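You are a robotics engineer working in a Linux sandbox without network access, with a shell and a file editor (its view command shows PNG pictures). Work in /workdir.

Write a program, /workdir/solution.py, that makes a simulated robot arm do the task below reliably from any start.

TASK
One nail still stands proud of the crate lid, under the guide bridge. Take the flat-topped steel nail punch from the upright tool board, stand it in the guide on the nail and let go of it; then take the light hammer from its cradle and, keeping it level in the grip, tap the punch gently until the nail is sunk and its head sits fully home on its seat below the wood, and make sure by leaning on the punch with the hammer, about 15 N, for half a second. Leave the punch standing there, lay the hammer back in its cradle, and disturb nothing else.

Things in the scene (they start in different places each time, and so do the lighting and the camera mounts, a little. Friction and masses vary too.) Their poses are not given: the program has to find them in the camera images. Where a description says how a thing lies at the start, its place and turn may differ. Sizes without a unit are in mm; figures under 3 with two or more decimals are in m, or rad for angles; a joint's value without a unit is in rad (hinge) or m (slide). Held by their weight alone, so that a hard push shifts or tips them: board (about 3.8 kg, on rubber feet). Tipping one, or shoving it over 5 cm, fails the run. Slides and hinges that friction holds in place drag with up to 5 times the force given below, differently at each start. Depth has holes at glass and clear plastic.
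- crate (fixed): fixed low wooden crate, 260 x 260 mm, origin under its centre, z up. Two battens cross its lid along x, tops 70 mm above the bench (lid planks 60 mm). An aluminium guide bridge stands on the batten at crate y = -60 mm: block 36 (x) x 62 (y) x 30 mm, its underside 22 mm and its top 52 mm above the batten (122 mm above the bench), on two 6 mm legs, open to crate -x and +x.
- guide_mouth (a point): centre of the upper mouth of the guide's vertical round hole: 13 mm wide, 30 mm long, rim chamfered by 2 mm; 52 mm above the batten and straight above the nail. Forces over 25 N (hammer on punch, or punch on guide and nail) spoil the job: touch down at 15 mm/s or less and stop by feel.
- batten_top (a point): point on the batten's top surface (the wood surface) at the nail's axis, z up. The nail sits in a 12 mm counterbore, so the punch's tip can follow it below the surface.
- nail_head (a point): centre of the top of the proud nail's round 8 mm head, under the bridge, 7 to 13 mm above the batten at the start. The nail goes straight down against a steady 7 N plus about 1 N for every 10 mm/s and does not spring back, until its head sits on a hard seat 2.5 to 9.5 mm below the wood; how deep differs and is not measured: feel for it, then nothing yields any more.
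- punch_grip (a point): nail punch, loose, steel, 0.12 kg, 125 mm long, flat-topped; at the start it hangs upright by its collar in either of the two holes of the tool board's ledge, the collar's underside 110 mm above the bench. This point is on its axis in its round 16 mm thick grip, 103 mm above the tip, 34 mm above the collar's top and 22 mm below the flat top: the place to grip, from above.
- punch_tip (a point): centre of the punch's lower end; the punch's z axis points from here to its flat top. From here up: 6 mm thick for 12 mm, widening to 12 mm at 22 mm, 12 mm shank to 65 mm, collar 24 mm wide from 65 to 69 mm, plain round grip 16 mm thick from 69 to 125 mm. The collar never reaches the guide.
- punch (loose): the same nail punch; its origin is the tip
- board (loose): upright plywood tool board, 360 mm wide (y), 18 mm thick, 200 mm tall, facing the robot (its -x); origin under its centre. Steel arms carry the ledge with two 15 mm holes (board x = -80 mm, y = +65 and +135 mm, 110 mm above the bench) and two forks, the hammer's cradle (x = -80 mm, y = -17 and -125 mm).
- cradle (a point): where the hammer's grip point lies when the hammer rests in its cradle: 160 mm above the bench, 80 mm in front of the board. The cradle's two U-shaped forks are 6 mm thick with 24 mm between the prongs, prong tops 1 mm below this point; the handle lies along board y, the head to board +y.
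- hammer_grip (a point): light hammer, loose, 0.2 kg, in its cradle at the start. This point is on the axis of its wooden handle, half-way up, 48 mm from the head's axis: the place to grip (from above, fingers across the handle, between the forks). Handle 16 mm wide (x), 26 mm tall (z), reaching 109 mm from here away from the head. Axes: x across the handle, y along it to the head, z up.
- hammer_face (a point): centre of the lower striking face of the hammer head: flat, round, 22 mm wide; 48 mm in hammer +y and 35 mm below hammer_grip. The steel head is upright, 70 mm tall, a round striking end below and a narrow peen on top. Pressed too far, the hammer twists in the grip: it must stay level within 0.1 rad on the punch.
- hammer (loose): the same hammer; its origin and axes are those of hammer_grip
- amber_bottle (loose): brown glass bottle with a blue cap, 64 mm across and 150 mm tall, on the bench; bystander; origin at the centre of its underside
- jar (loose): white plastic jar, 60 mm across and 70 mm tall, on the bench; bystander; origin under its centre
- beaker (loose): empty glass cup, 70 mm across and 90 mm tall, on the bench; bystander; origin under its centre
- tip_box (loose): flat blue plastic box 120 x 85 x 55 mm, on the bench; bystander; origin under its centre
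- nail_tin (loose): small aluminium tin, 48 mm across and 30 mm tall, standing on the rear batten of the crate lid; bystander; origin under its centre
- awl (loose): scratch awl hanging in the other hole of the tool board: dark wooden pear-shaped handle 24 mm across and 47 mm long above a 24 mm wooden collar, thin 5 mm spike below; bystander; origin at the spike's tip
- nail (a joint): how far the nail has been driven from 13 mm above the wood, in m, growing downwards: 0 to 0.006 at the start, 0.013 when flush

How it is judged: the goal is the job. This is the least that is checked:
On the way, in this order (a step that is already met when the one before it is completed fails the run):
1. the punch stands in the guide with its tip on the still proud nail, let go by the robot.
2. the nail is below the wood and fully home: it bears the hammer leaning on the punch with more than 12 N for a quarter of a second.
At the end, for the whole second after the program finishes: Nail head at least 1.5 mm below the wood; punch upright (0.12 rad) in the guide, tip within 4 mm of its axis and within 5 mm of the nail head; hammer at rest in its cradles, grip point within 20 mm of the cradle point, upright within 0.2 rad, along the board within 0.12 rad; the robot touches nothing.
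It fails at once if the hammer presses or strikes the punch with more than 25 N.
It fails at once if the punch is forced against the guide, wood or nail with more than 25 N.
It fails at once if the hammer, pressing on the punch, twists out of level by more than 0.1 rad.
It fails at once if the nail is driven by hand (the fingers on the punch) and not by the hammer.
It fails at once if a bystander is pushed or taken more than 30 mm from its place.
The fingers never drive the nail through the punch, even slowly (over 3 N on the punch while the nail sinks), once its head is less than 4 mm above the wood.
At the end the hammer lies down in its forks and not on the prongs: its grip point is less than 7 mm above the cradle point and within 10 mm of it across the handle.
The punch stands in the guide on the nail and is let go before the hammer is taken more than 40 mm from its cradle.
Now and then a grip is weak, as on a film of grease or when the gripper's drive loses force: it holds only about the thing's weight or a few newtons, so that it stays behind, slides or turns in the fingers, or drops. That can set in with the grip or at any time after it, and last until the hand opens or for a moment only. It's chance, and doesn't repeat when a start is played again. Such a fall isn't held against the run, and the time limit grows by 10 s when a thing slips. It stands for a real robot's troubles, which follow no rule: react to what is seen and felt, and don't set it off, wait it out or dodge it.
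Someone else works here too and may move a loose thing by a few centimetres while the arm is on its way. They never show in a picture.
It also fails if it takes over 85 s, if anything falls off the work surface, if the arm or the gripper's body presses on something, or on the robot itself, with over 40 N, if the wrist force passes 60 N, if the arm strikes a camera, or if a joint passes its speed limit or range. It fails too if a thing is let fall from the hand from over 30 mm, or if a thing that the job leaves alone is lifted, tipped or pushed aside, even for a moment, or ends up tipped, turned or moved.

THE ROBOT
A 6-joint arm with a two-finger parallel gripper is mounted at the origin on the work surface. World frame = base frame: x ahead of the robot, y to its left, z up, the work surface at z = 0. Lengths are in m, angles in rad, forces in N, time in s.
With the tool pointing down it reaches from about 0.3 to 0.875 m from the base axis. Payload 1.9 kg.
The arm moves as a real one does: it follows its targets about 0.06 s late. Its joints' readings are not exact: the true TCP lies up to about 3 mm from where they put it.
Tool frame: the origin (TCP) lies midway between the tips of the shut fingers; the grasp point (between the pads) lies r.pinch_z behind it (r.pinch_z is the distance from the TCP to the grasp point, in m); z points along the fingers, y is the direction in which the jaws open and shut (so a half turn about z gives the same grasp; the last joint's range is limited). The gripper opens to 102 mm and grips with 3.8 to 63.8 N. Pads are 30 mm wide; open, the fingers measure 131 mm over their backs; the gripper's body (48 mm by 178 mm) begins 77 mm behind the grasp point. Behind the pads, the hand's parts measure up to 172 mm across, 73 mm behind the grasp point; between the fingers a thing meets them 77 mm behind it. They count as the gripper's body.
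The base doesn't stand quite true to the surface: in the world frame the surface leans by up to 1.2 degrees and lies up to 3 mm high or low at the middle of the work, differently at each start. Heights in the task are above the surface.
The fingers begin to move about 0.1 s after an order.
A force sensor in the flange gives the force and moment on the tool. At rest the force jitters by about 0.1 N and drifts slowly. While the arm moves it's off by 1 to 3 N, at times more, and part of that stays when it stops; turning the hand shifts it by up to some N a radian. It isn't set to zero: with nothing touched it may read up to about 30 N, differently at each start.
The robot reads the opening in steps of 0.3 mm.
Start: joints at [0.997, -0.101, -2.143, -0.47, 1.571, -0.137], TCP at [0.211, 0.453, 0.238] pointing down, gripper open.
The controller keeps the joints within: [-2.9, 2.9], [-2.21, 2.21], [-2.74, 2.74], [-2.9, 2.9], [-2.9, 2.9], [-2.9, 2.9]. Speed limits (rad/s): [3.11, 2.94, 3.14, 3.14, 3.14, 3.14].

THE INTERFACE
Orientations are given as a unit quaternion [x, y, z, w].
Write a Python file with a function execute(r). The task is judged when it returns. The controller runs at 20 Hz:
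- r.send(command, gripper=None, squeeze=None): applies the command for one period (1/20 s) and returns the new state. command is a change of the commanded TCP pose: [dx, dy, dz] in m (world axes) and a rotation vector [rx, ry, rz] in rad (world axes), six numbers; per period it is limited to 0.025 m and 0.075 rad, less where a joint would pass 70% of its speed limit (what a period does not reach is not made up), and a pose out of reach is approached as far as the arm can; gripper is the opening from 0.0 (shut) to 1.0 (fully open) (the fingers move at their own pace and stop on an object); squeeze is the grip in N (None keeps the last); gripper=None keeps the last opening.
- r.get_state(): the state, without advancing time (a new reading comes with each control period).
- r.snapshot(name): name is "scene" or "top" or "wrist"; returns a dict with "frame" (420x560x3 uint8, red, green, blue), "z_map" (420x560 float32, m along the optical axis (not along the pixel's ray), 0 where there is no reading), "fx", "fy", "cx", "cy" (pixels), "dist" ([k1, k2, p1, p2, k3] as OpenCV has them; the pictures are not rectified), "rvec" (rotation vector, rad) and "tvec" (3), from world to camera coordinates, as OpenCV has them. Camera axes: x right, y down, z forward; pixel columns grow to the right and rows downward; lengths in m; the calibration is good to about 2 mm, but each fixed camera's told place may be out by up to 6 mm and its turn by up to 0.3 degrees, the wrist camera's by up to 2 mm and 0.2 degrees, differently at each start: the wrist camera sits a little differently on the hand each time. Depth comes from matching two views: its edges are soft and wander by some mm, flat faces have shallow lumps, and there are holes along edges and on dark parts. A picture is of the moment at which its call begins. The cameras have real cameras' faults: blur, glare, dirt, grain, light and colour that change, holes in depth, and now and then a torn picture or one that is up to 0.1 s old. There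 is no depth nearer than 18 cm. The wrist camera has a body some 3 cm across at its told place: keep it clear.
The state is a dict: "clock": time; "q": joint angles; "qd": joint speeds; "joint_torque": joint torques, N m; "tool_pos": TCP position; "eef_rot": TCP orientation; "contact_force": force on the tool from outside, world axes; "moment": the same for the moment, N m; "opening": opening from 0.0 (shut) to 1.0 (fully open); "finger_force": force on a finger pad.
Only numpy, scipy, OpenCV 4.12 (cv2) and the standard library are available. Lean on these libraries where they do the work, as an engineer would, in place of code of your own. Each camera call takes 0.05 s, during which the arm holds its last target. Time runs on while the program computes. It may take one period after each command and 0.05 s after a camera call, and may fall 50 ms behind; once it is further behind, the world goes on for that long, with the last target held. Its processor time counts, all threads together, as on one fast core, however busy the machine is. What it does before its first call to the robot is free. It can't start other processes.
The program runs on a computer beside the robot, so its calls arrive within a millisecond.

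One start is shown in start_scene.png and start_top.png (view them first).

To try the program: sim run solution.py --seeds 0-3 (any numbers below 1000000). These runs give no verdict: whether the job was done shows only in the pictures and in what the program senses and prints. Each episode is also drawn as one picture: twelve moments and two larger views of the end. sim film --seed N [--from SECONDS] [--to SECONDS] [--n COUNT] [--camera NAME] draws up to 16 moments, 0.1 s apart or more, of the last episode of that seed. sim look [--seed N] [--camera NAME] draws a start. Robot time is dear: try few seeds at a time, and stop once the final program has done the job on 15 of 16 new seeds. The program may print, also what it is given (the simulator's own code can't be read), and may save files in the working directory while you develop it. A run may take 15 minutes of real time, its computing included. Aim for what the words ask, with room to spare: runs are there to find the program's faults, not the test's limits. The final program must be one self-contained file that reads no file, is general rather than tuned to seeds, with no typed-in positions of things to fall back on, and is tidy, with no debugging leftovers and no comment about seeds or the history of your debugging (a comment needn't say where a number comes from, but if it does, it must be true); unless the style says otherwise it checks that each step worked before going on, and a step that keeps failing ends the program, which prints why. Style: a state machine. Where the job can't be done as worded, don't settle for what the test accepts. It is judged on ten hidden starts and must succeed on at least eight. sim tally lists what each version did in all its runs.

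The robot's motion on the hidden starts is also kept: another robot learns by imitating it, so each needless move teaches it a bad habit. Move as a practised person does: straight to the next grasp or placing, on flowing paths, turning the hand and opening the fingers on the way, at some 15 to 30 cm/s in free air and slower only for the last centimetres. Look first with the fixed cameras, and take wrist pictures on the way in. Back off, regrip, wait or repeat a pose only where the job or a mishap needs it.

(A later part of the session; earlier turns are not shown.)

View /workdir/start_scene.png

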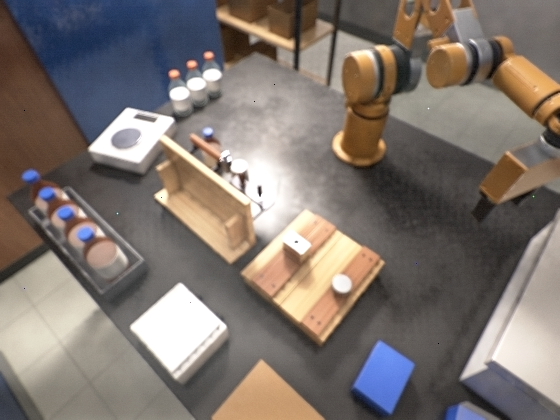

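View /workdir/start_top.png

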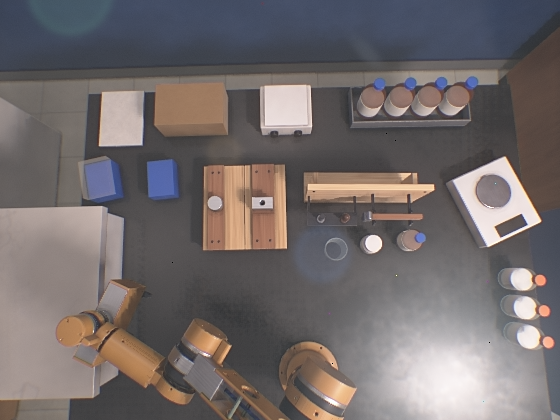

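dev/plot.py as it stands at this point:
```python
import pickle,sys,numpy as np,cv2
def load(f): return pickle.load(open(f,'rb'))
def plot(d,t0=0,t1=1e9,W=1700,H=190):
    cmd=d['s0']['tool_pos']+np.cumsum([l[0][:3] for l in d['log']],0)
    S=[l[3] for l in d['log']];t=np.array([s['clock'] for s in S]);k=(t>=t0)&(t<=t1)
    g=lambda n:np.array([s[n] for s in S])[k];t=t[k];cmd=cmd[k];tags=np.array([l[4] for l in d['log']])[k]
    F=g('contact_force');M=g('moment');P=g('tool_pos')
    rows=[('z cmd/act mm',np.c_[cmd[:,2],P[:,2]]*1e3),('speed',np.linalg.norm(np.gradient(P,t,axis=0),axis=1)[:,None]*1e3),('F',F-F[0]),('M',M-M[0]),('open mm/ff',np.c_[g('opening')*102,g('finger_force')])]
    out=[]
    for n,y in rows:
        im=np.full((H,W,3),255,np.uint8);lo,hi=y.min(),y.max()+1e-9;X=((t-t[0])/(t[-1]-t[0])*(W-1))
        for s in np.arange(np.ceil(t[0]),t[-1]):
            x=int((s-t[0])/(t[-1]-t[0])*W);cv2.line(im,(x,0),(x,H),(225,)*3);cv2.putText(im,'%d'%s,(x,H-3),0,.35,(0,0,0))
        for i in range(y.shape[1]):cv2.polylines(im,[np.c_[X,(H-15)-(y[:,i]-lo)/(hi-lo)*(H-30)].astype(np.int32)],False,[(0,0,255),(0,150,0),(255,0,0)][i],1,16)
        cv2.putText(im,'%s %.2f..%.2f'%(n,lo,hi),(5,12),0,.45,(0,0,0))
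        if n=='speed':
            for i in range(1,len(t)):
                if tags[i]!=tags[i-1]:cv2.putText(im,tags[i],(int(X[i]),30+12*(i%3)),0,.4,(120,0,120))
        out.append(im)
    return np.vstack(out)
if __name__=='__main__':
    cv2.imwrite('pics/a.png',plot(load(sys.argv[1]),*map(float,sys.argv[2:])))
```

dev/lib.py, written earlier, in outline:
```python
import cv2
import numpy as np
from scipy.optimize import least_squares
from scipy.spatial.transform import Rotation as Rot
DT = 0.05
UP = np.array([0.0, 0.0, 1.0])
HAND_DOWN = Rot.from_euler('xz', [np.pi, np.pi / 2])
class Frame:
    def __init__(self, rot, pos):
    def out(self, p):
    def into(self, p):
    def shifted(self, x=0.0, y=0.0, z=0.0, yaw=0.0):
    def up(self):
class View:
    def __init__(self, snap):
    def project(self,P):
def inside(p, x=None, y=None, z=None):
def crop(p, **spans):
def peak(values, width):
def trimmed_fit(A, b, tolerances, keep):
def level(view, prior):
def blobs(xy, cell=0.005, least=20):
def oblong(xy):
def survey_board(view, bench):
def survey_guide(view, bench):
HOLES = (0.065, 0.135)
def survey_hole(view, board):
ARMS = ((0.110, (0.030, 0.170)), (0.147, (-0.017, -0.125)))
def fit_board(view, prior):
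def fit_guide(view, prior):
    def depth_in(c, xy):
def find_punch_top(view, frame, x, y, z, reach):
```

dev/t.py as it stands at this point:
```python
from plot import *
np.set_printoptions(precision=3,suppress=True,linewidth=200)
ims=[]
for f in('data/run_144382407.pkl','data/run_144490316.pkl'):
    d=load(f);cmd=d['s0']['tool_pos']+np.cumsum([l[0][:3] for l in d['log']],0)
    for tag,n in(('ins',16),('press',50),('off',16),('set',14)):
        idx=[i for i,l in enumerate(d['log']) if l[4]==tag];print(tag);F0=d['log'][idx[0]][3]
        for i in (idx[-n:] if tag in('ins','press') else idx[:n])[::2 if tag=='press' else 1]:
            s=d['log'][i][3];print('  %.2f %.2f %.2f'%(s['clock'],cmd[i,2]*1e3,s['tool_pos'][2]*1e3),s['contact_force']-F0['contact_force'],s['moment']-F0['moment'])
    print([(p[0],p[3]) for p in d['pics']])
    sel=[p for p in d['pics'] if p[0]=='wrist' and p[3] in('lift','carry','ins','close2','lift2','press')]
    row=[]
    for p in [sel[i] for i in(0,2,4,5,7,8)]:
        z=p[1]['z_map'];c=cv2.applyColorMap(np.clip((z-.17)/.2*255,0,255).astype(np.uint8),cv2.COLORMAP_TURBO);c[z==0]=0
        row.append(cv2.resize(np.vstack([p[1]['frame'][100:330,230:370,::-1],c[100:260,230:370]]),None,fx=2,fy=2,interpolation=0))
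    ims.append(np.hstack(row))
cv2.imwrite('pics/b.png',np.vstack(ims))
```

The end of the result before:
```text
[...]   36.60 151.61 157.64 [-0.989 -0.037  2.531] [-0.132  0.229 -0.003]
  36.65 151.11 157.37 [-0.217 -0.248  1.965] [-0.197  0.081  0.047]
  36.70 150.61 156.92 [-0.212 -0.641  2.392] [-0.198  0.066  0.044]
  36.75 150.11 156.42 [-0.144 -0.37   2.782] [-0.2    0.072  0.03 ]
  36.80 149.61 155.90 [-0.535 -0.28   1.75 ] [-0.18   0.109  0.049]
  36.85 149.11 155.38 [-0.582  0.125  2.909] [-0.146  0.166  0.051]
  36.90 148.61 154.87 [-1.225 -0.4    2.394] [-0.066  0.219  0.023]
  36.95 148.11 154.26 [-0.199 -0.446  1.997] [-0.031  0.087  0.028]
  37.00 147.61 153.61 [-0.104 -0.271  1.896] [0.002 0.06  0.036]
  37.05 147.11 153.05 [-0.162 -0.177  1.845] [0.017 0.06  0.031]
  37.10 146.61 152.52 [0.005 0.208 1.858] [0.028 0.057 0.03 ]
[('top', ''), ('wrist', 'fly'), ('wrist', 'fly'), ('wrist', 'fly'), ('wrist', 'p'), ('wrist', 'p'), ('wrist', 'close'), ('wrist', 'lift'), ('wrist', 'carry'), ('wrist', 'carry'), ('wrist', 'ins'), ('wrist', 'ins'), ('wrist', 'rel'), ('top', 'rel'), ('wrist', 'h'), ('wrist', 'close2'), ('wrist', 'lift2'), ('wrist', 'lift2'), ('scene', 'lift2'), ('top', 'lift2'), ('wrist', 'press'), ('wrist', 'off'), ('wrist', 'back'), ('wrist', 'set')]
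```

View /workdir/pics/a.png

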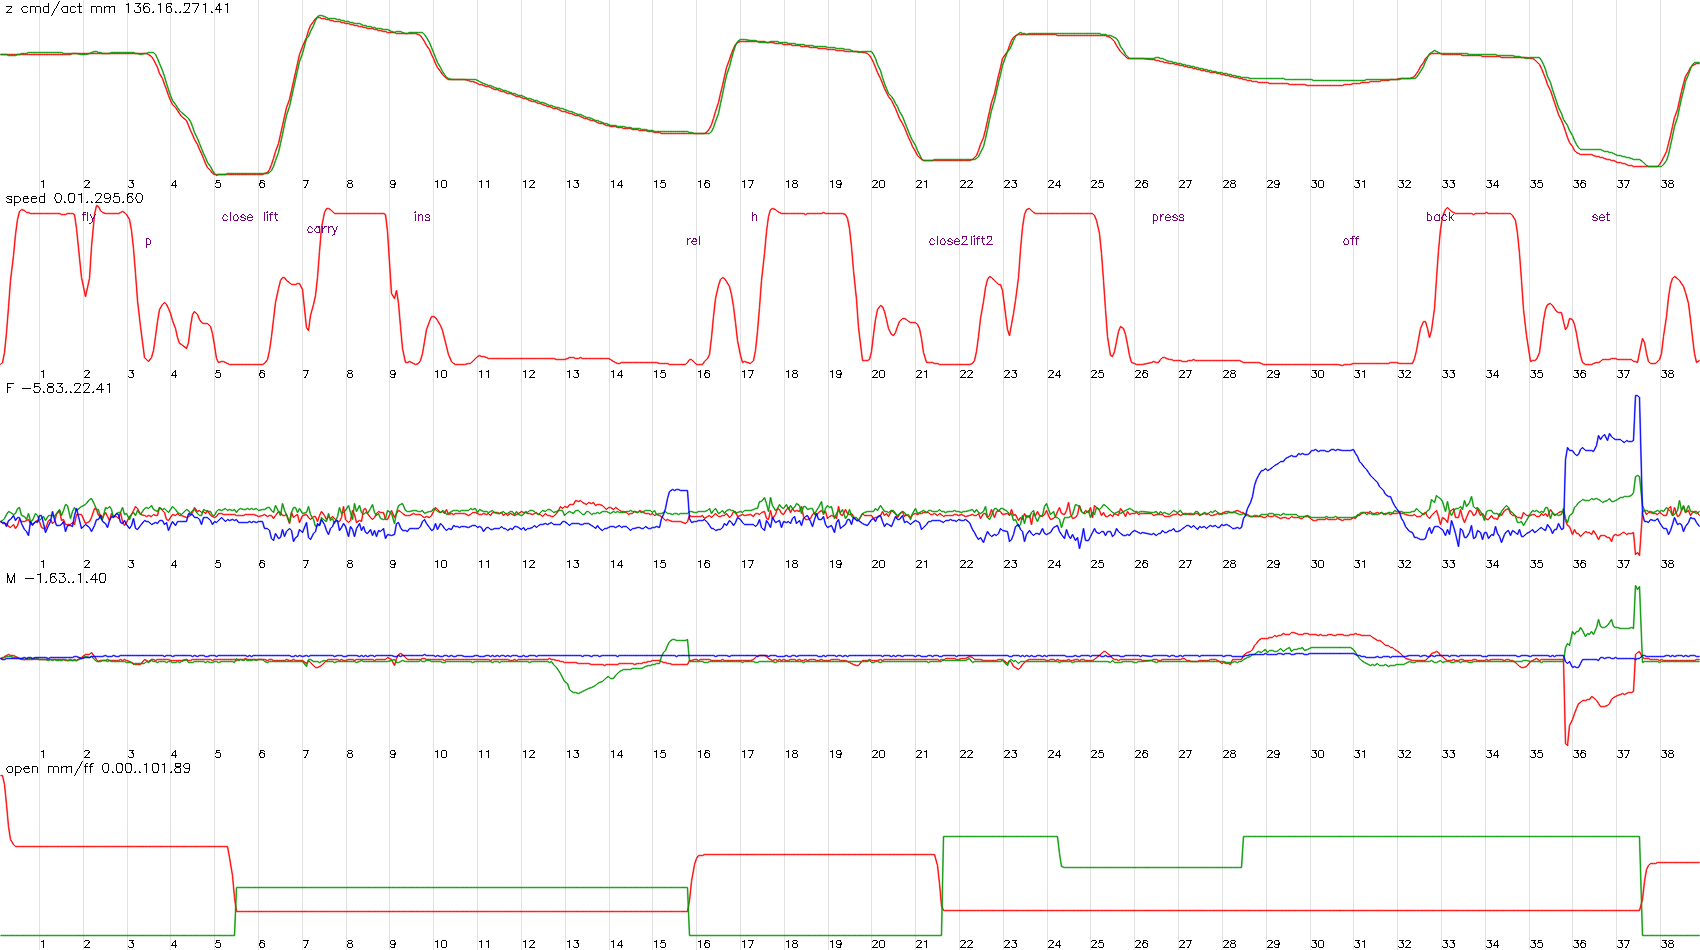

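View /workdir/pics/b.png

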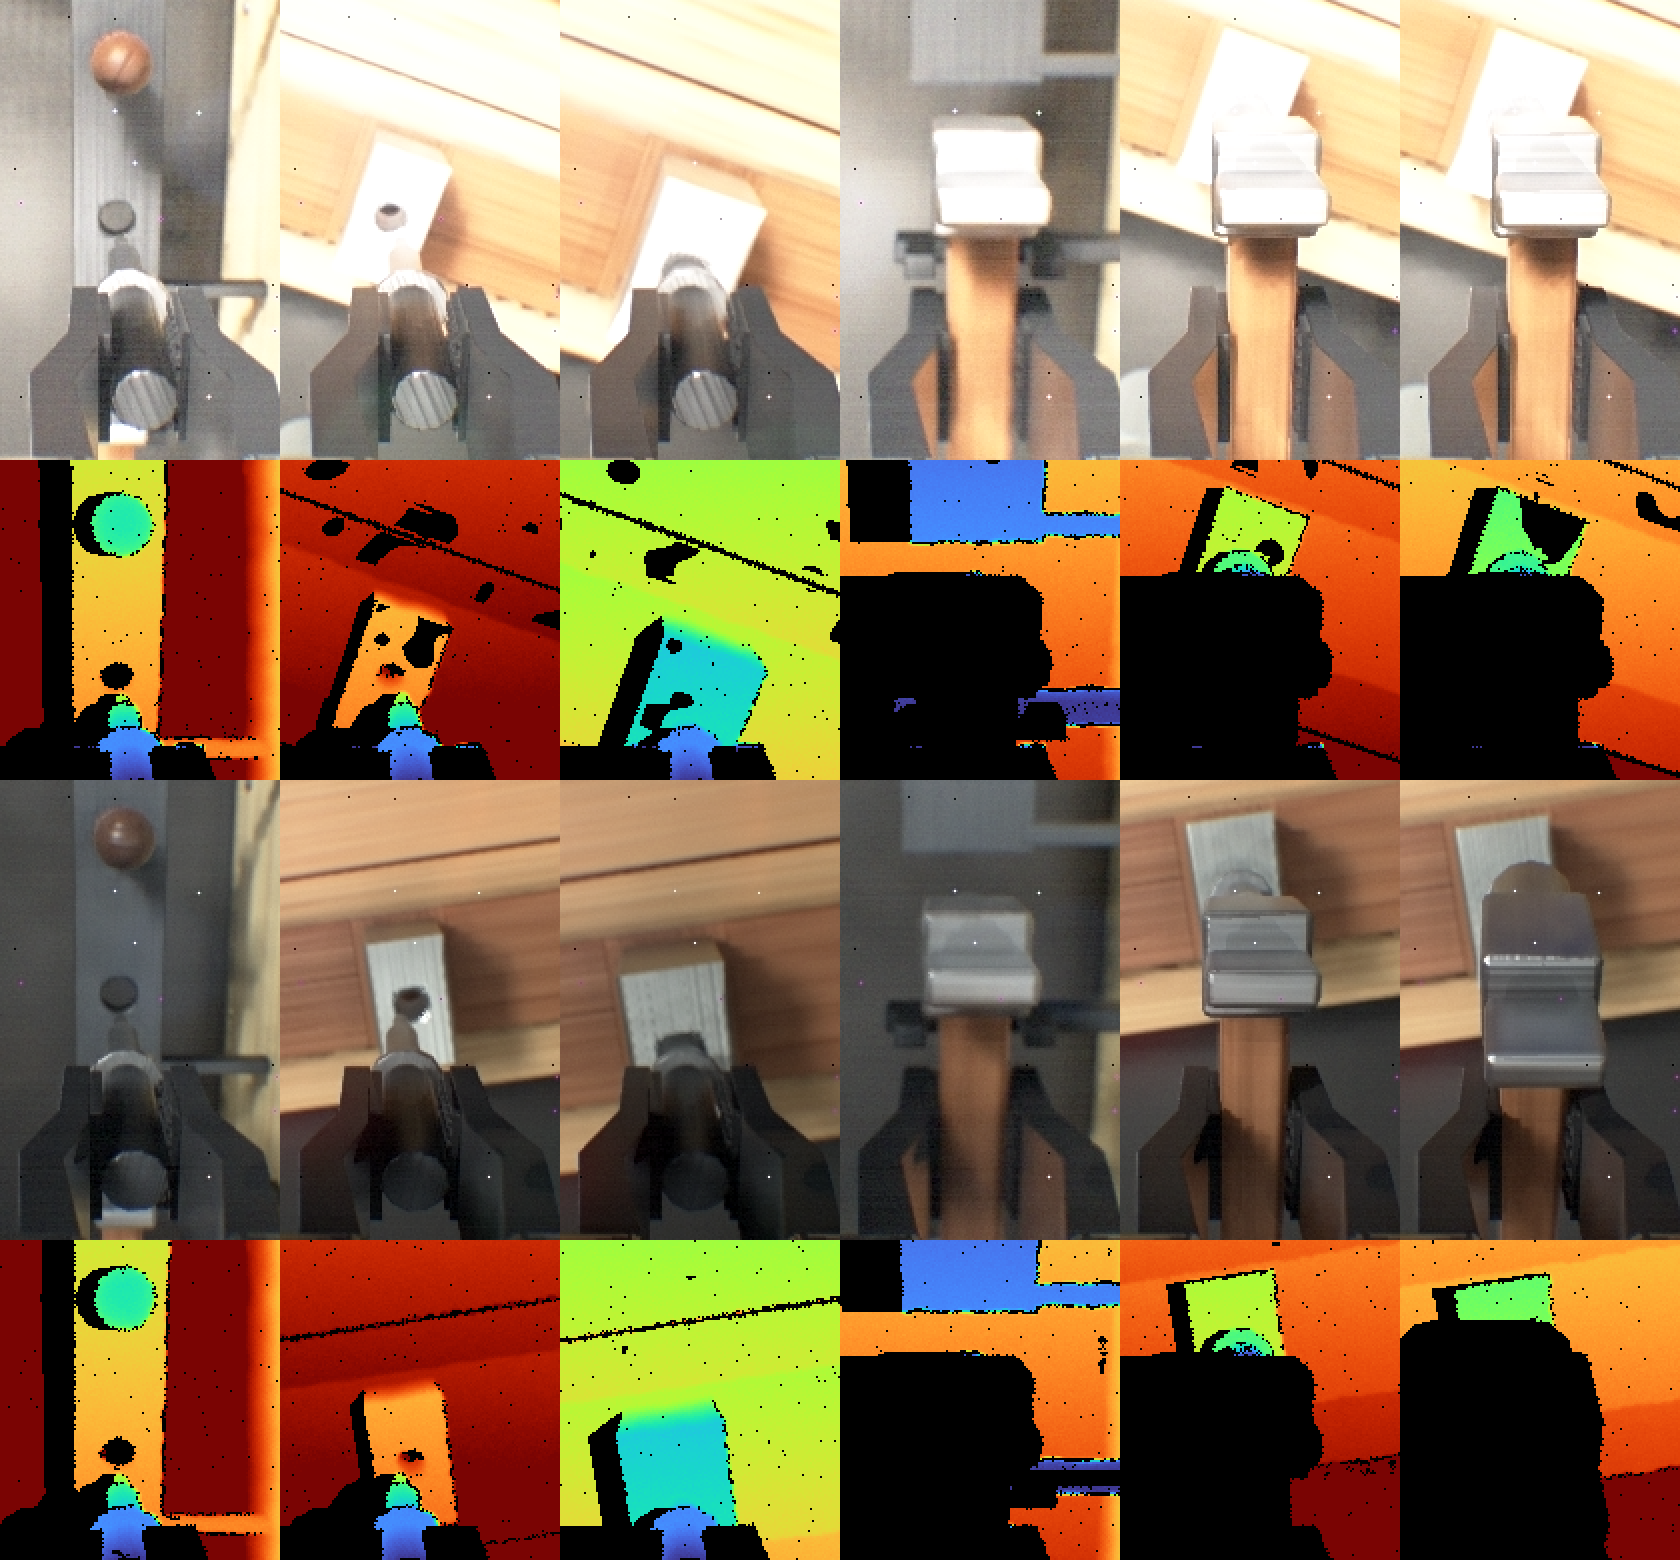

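```bash
cd /workdir; cat > dev/t.py <<'E'
from plot import *
np.set_printoptions(precision=3,suppress=True,linewidth=200)
a=load('data/run_144382407.pkl');b=load('data/run_144490316.pkl')
cv2.imwrite('pics/a.png',np.vstack([plot(a,23.5,34,H=150),plot(b,23.5,33,H=150)]))
for d in(a,b):
  last=None
  for l in d['log']:
    s=l[3];v=(round(s['finger_force'],0),round(s['opening']*102,1))
    if v!=last:print((round(s['clock'],2),*v),end=' ')
    last=v
  print()
from lib import *
for d in(a,b):
  v=View(d['pics'][0][1]);be=level(v,Frame(Rot.identity(),[.45,0,0])).shifted(x=-.45);g=survey_guide(v,be)
  for n,p,s,t in d['pics']:
    if t in('fly','carry'):
        G=fit_guide(View(p),g);T=Frame(Rot.from_quat(s['eef_rot']),s['tool_pos']);print(t,G and g.into(G.pos)*1e3,T.into(View(p).camera.pos)*1e3)
E
python3 dev/t.py
```

View /workdir/pics/a.png

```text
(0.1, 0.0, 101.9) (0.2, 0.0, 95.5) (0.25, 0.0, 83.3) (0.3, 0.0, 69.4) (0.35, 0.0, 60.7) (0.4, 0.0, 57.7) (0.45, 0.0, 56.7) (0.5, 0.0, 56.4) (0.55, 0.0, 56.2) (5.0, 0.0, 49.5) (5.05, 0.0, 37.6) (5.1, 0.0, 23.6) (5.15, 30.0, 15.2) (14.65, 0.0, 21.9) (14.7, 0.0, 33.8) (14.75, 0.0, 44.7) (14.8, 0.0, 48.8) (14.85, 0.0, 50.3) (14.9, 0.0, 50.8) (15.0, 0.0, 51.1) (19.55, 0.0, 44.5) (19.6, 0.0, 32.5) (19.65, 0.0, 18.5) (19.7, 63.0, 15.8) (38.3, 0.0, 22.4) (38.35, 0.0, 34.3) (38.4, 0.0, 41.9) (38.45, 0.0, 44.5) (38.5, 0.0, 45.5) (38.55, 0.0, 45.7) (38.65, 0.0, 46.0) 
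(0.1, 0.0, 101.9) (0.2, 0.0, 95.5) (0.25, 0.0, 83.3) (0.3, 0.0, 69.4) (0.35, 0.0, 60.7) (0.4, 0.0, 57.7) (0.45, 0.0, 56.7) (0.5, 0.0, 56.4) (0.55, 0.0, 56.2) (5.35, 0.0, 49.5) (5.4, 0.0, 37.6) (5.45, 0.0, 23.6) (5.5, 30.0, 15.2) (15.85, 0.0, 21.9) (15.9, 0.0, 33.8) (15.95, 0.0, 44.7) (16.0, 0.0, 48.8) (16.05, 0.0, 50.3) (16.1, 0.0, 50.8) (16.2, 0.0, 51.1) (21.5, 0.0, 44.5) (21.55, 0.0, 32.5) (21.6, 0.0, 18.5) (21.65, 63.0, 15.8) (24.3, 52.0, 15.8) (24.35, 44.0, 15.8) (24.4, 43.0, 15.8) (28.5, 63.0, 15.8) (37.6, 0.0, 22.4) (37.65, 0.0, 34.3) (37.7, 0.0, 41.9) (37.75, 0.0, 44.5) (37.8, 0.0, 45.5) (37.85, 0.0, 45.7) (37.95, 0.0, 46.0) 
fly [-3.669 -1.315  0.604] [  79.217  -10.281 -170.13 ]
fly [-2.883 -1.211  0.876] [  79.218  -10.276 -170.128]
fly [-2.433 -1.631  0.853] [  79.222  -10.285 -170.127]
carry [-1.611 -2.707  1.116] [  79.218  -10.281 -170.126]
carry [-1.851 -1.969  0.955] [  79.377  -10.375 -170.246]
fly None [  79.217  -10.282 -170.129]
fly None [  79.211  -10.28  -170.125]
fly None [  79.215  -10.284 -170.131]
carry [ 5.92  -7.289 -1.441] [  79.22   -10.282 -170.133]
carry [ 5.635 -7.181 -1.728] [  79.219  -10.285 -170.116]
```

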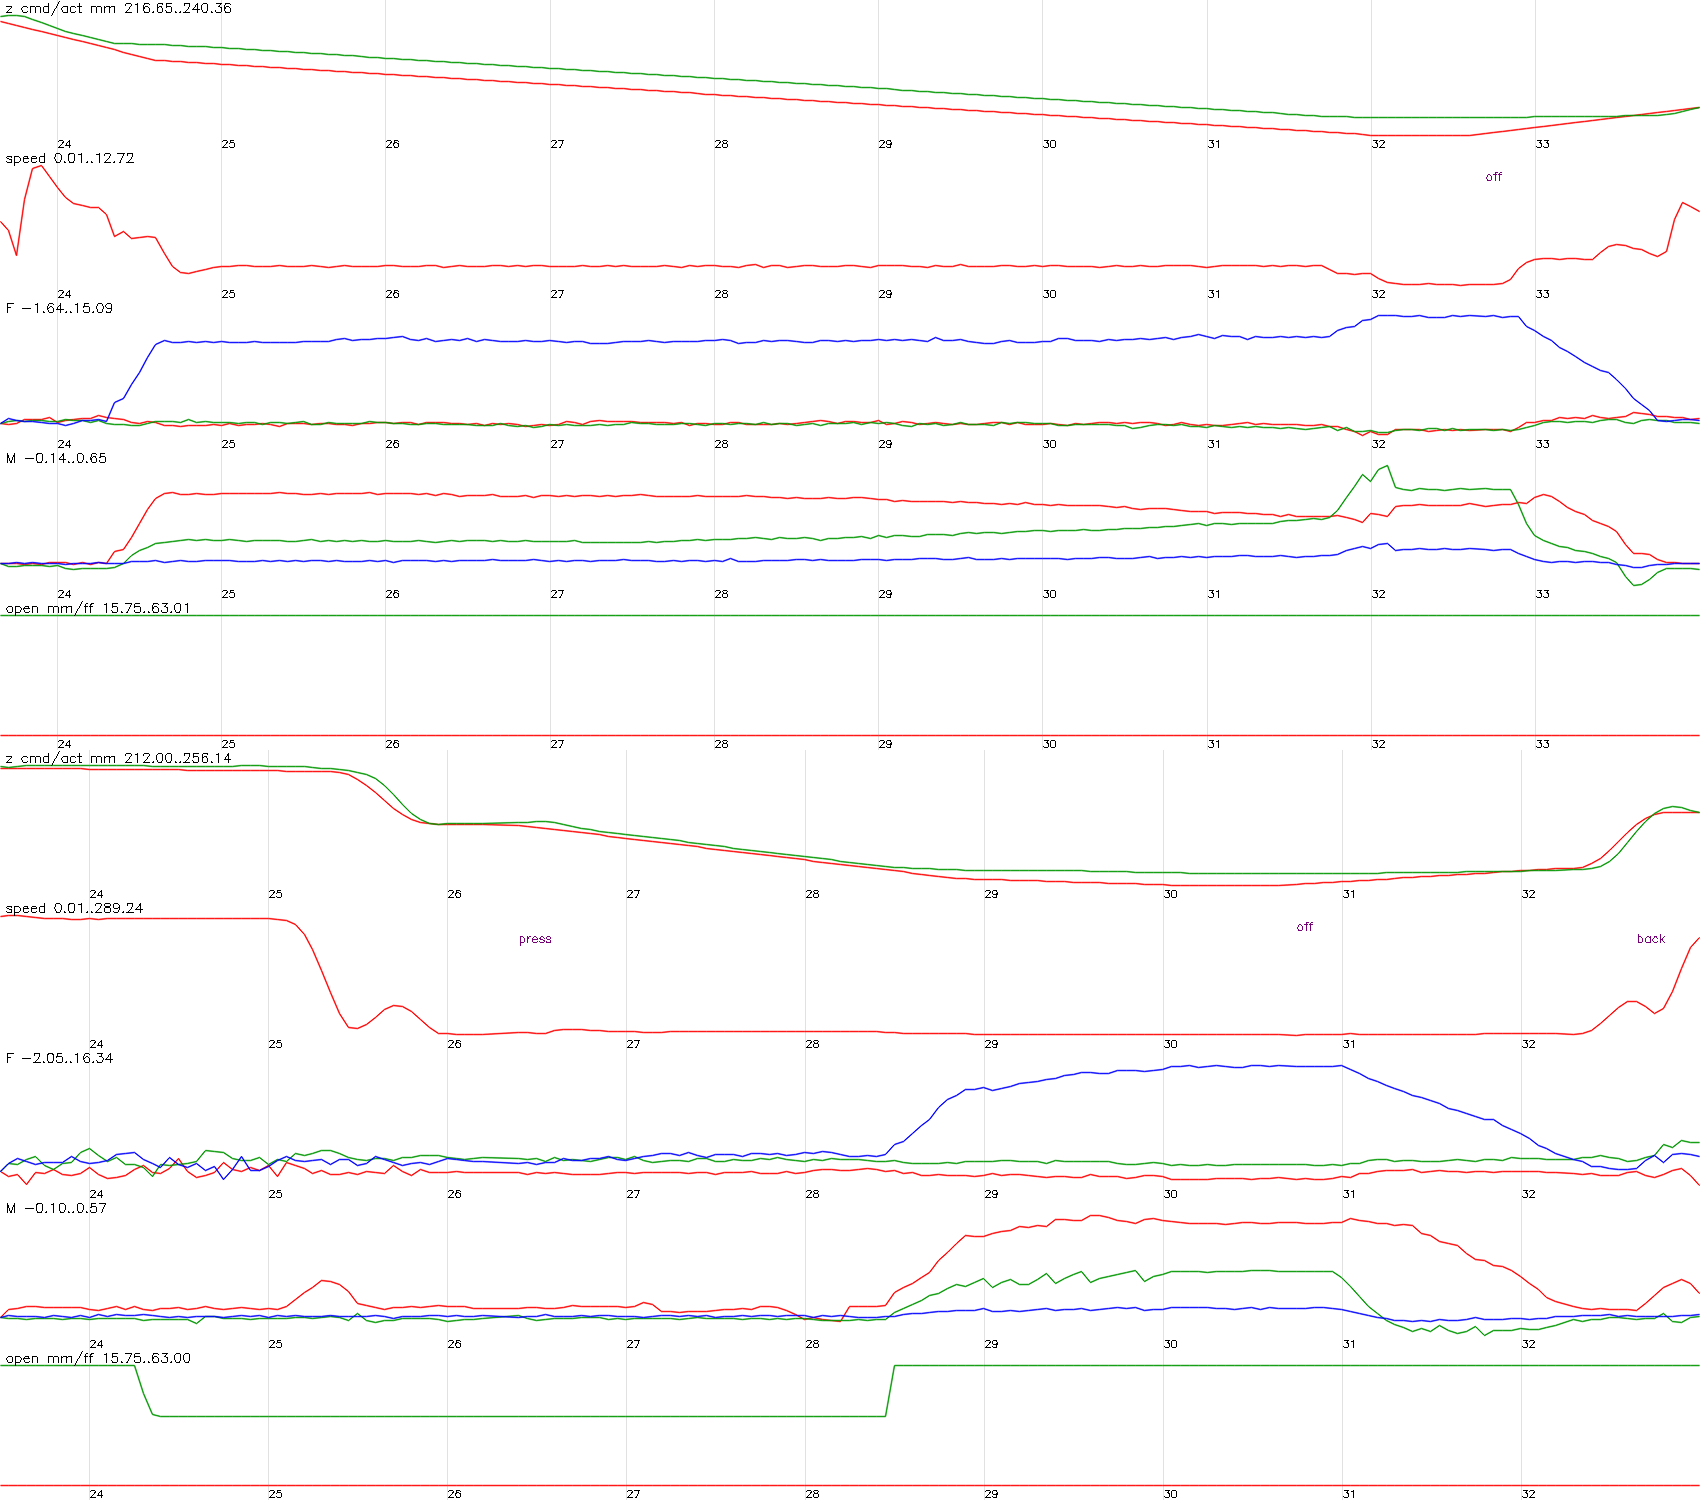

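```bash
cd /workdir; cat > dev/t.py <<'E'
from plot import *
from lib import *
np.set_printoptions(precision=3,suppress=True,linewidth=200)
a=load('data/run_144382407.pkl');b=load('data/run_144490316.pkl')
ims=[];prof=[]
for d in(a,b):
  M=lambda tag,sl:np.mean([np.r_[l[3]['contact_force'],l[3]['moment']] for l in d['log'] if l[4]==tag][sl],0)
  print(M('lift2',slice(6,None))-M('close2',slice(0,3)), M('lift2',slice(-5,None))-M('close2',slice(0,3)))
  for n,p,s,t in d['pics']:
    if n!='wrist':continue
    T=Frame(Rot.from_quat(s['eef_rot']),s['tool_pos'])
    if t in('lift','carry'):
        q=crop(T.into(View(p).points),x=(-.03,.03),y=(-.03,.03),z=(-.01,.12));im=np.zeros((780,560,3),np.uint8)
        for x,y,z in q: cv2.circle(im,(int(140+x*6000),int(60+z*6000)),1,(255,255,255),-1);cv2.circle(im,(int(420+y*6000),int(60+z*6000)),1,(0,255,255),-1)
        pr=np.array([[8,-10],[8,22.5],[12,22.5],[12,26.5],[6,26.5],[6,69.5],[3,79.5],[3,91.5],[0,91.5]])*6
        for c in(140,420):
            for sg in(1,-1):cv2.polylines(im,[(pr*[sg,1]+[c,60]).astype(np.int32)],False,(0,0,255))
        ims.append(im)
    if t in('close2','lift2','press','off','back'):
        c=p['frame'][100:340,295:308].astype(float).mean(1);prof.append((c[:,0]-c[:,2])/(c[:,0]+c[:,2]+10))
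cv2.imwrite('pics/a.png',np.vstack([np.hstack(ims[:3]),np.hstack(ims[3:])]))
im=np.full((130*len(prof)//2+20,1600,3),255,np.uint8);h=len(prof)//2
for i,p in enumerate(prof):cv2.polylines(im,[np.c_[np.arange(240)*3+800*(i//h),110+130*(i%h)-p*200].astype(np.int32)],False,(0,0,0))
cv2.imwrite('pics/b.png',im)
E
python3 dev/t.py
```

View /workdir/pics/a.png

View /workdir/pics/b.png

```text
[ 0.211  0.095 -2.094 -0.004 -0.011  0.002] [ 0.073  0.279 -1.895  0.006 -0.005 -0.002]
[-0.011 -0.396 -2.198 -0.004  0.002  0.001] [-0.004 -0.137 -1.897  0.    -0.005  0.001]
```

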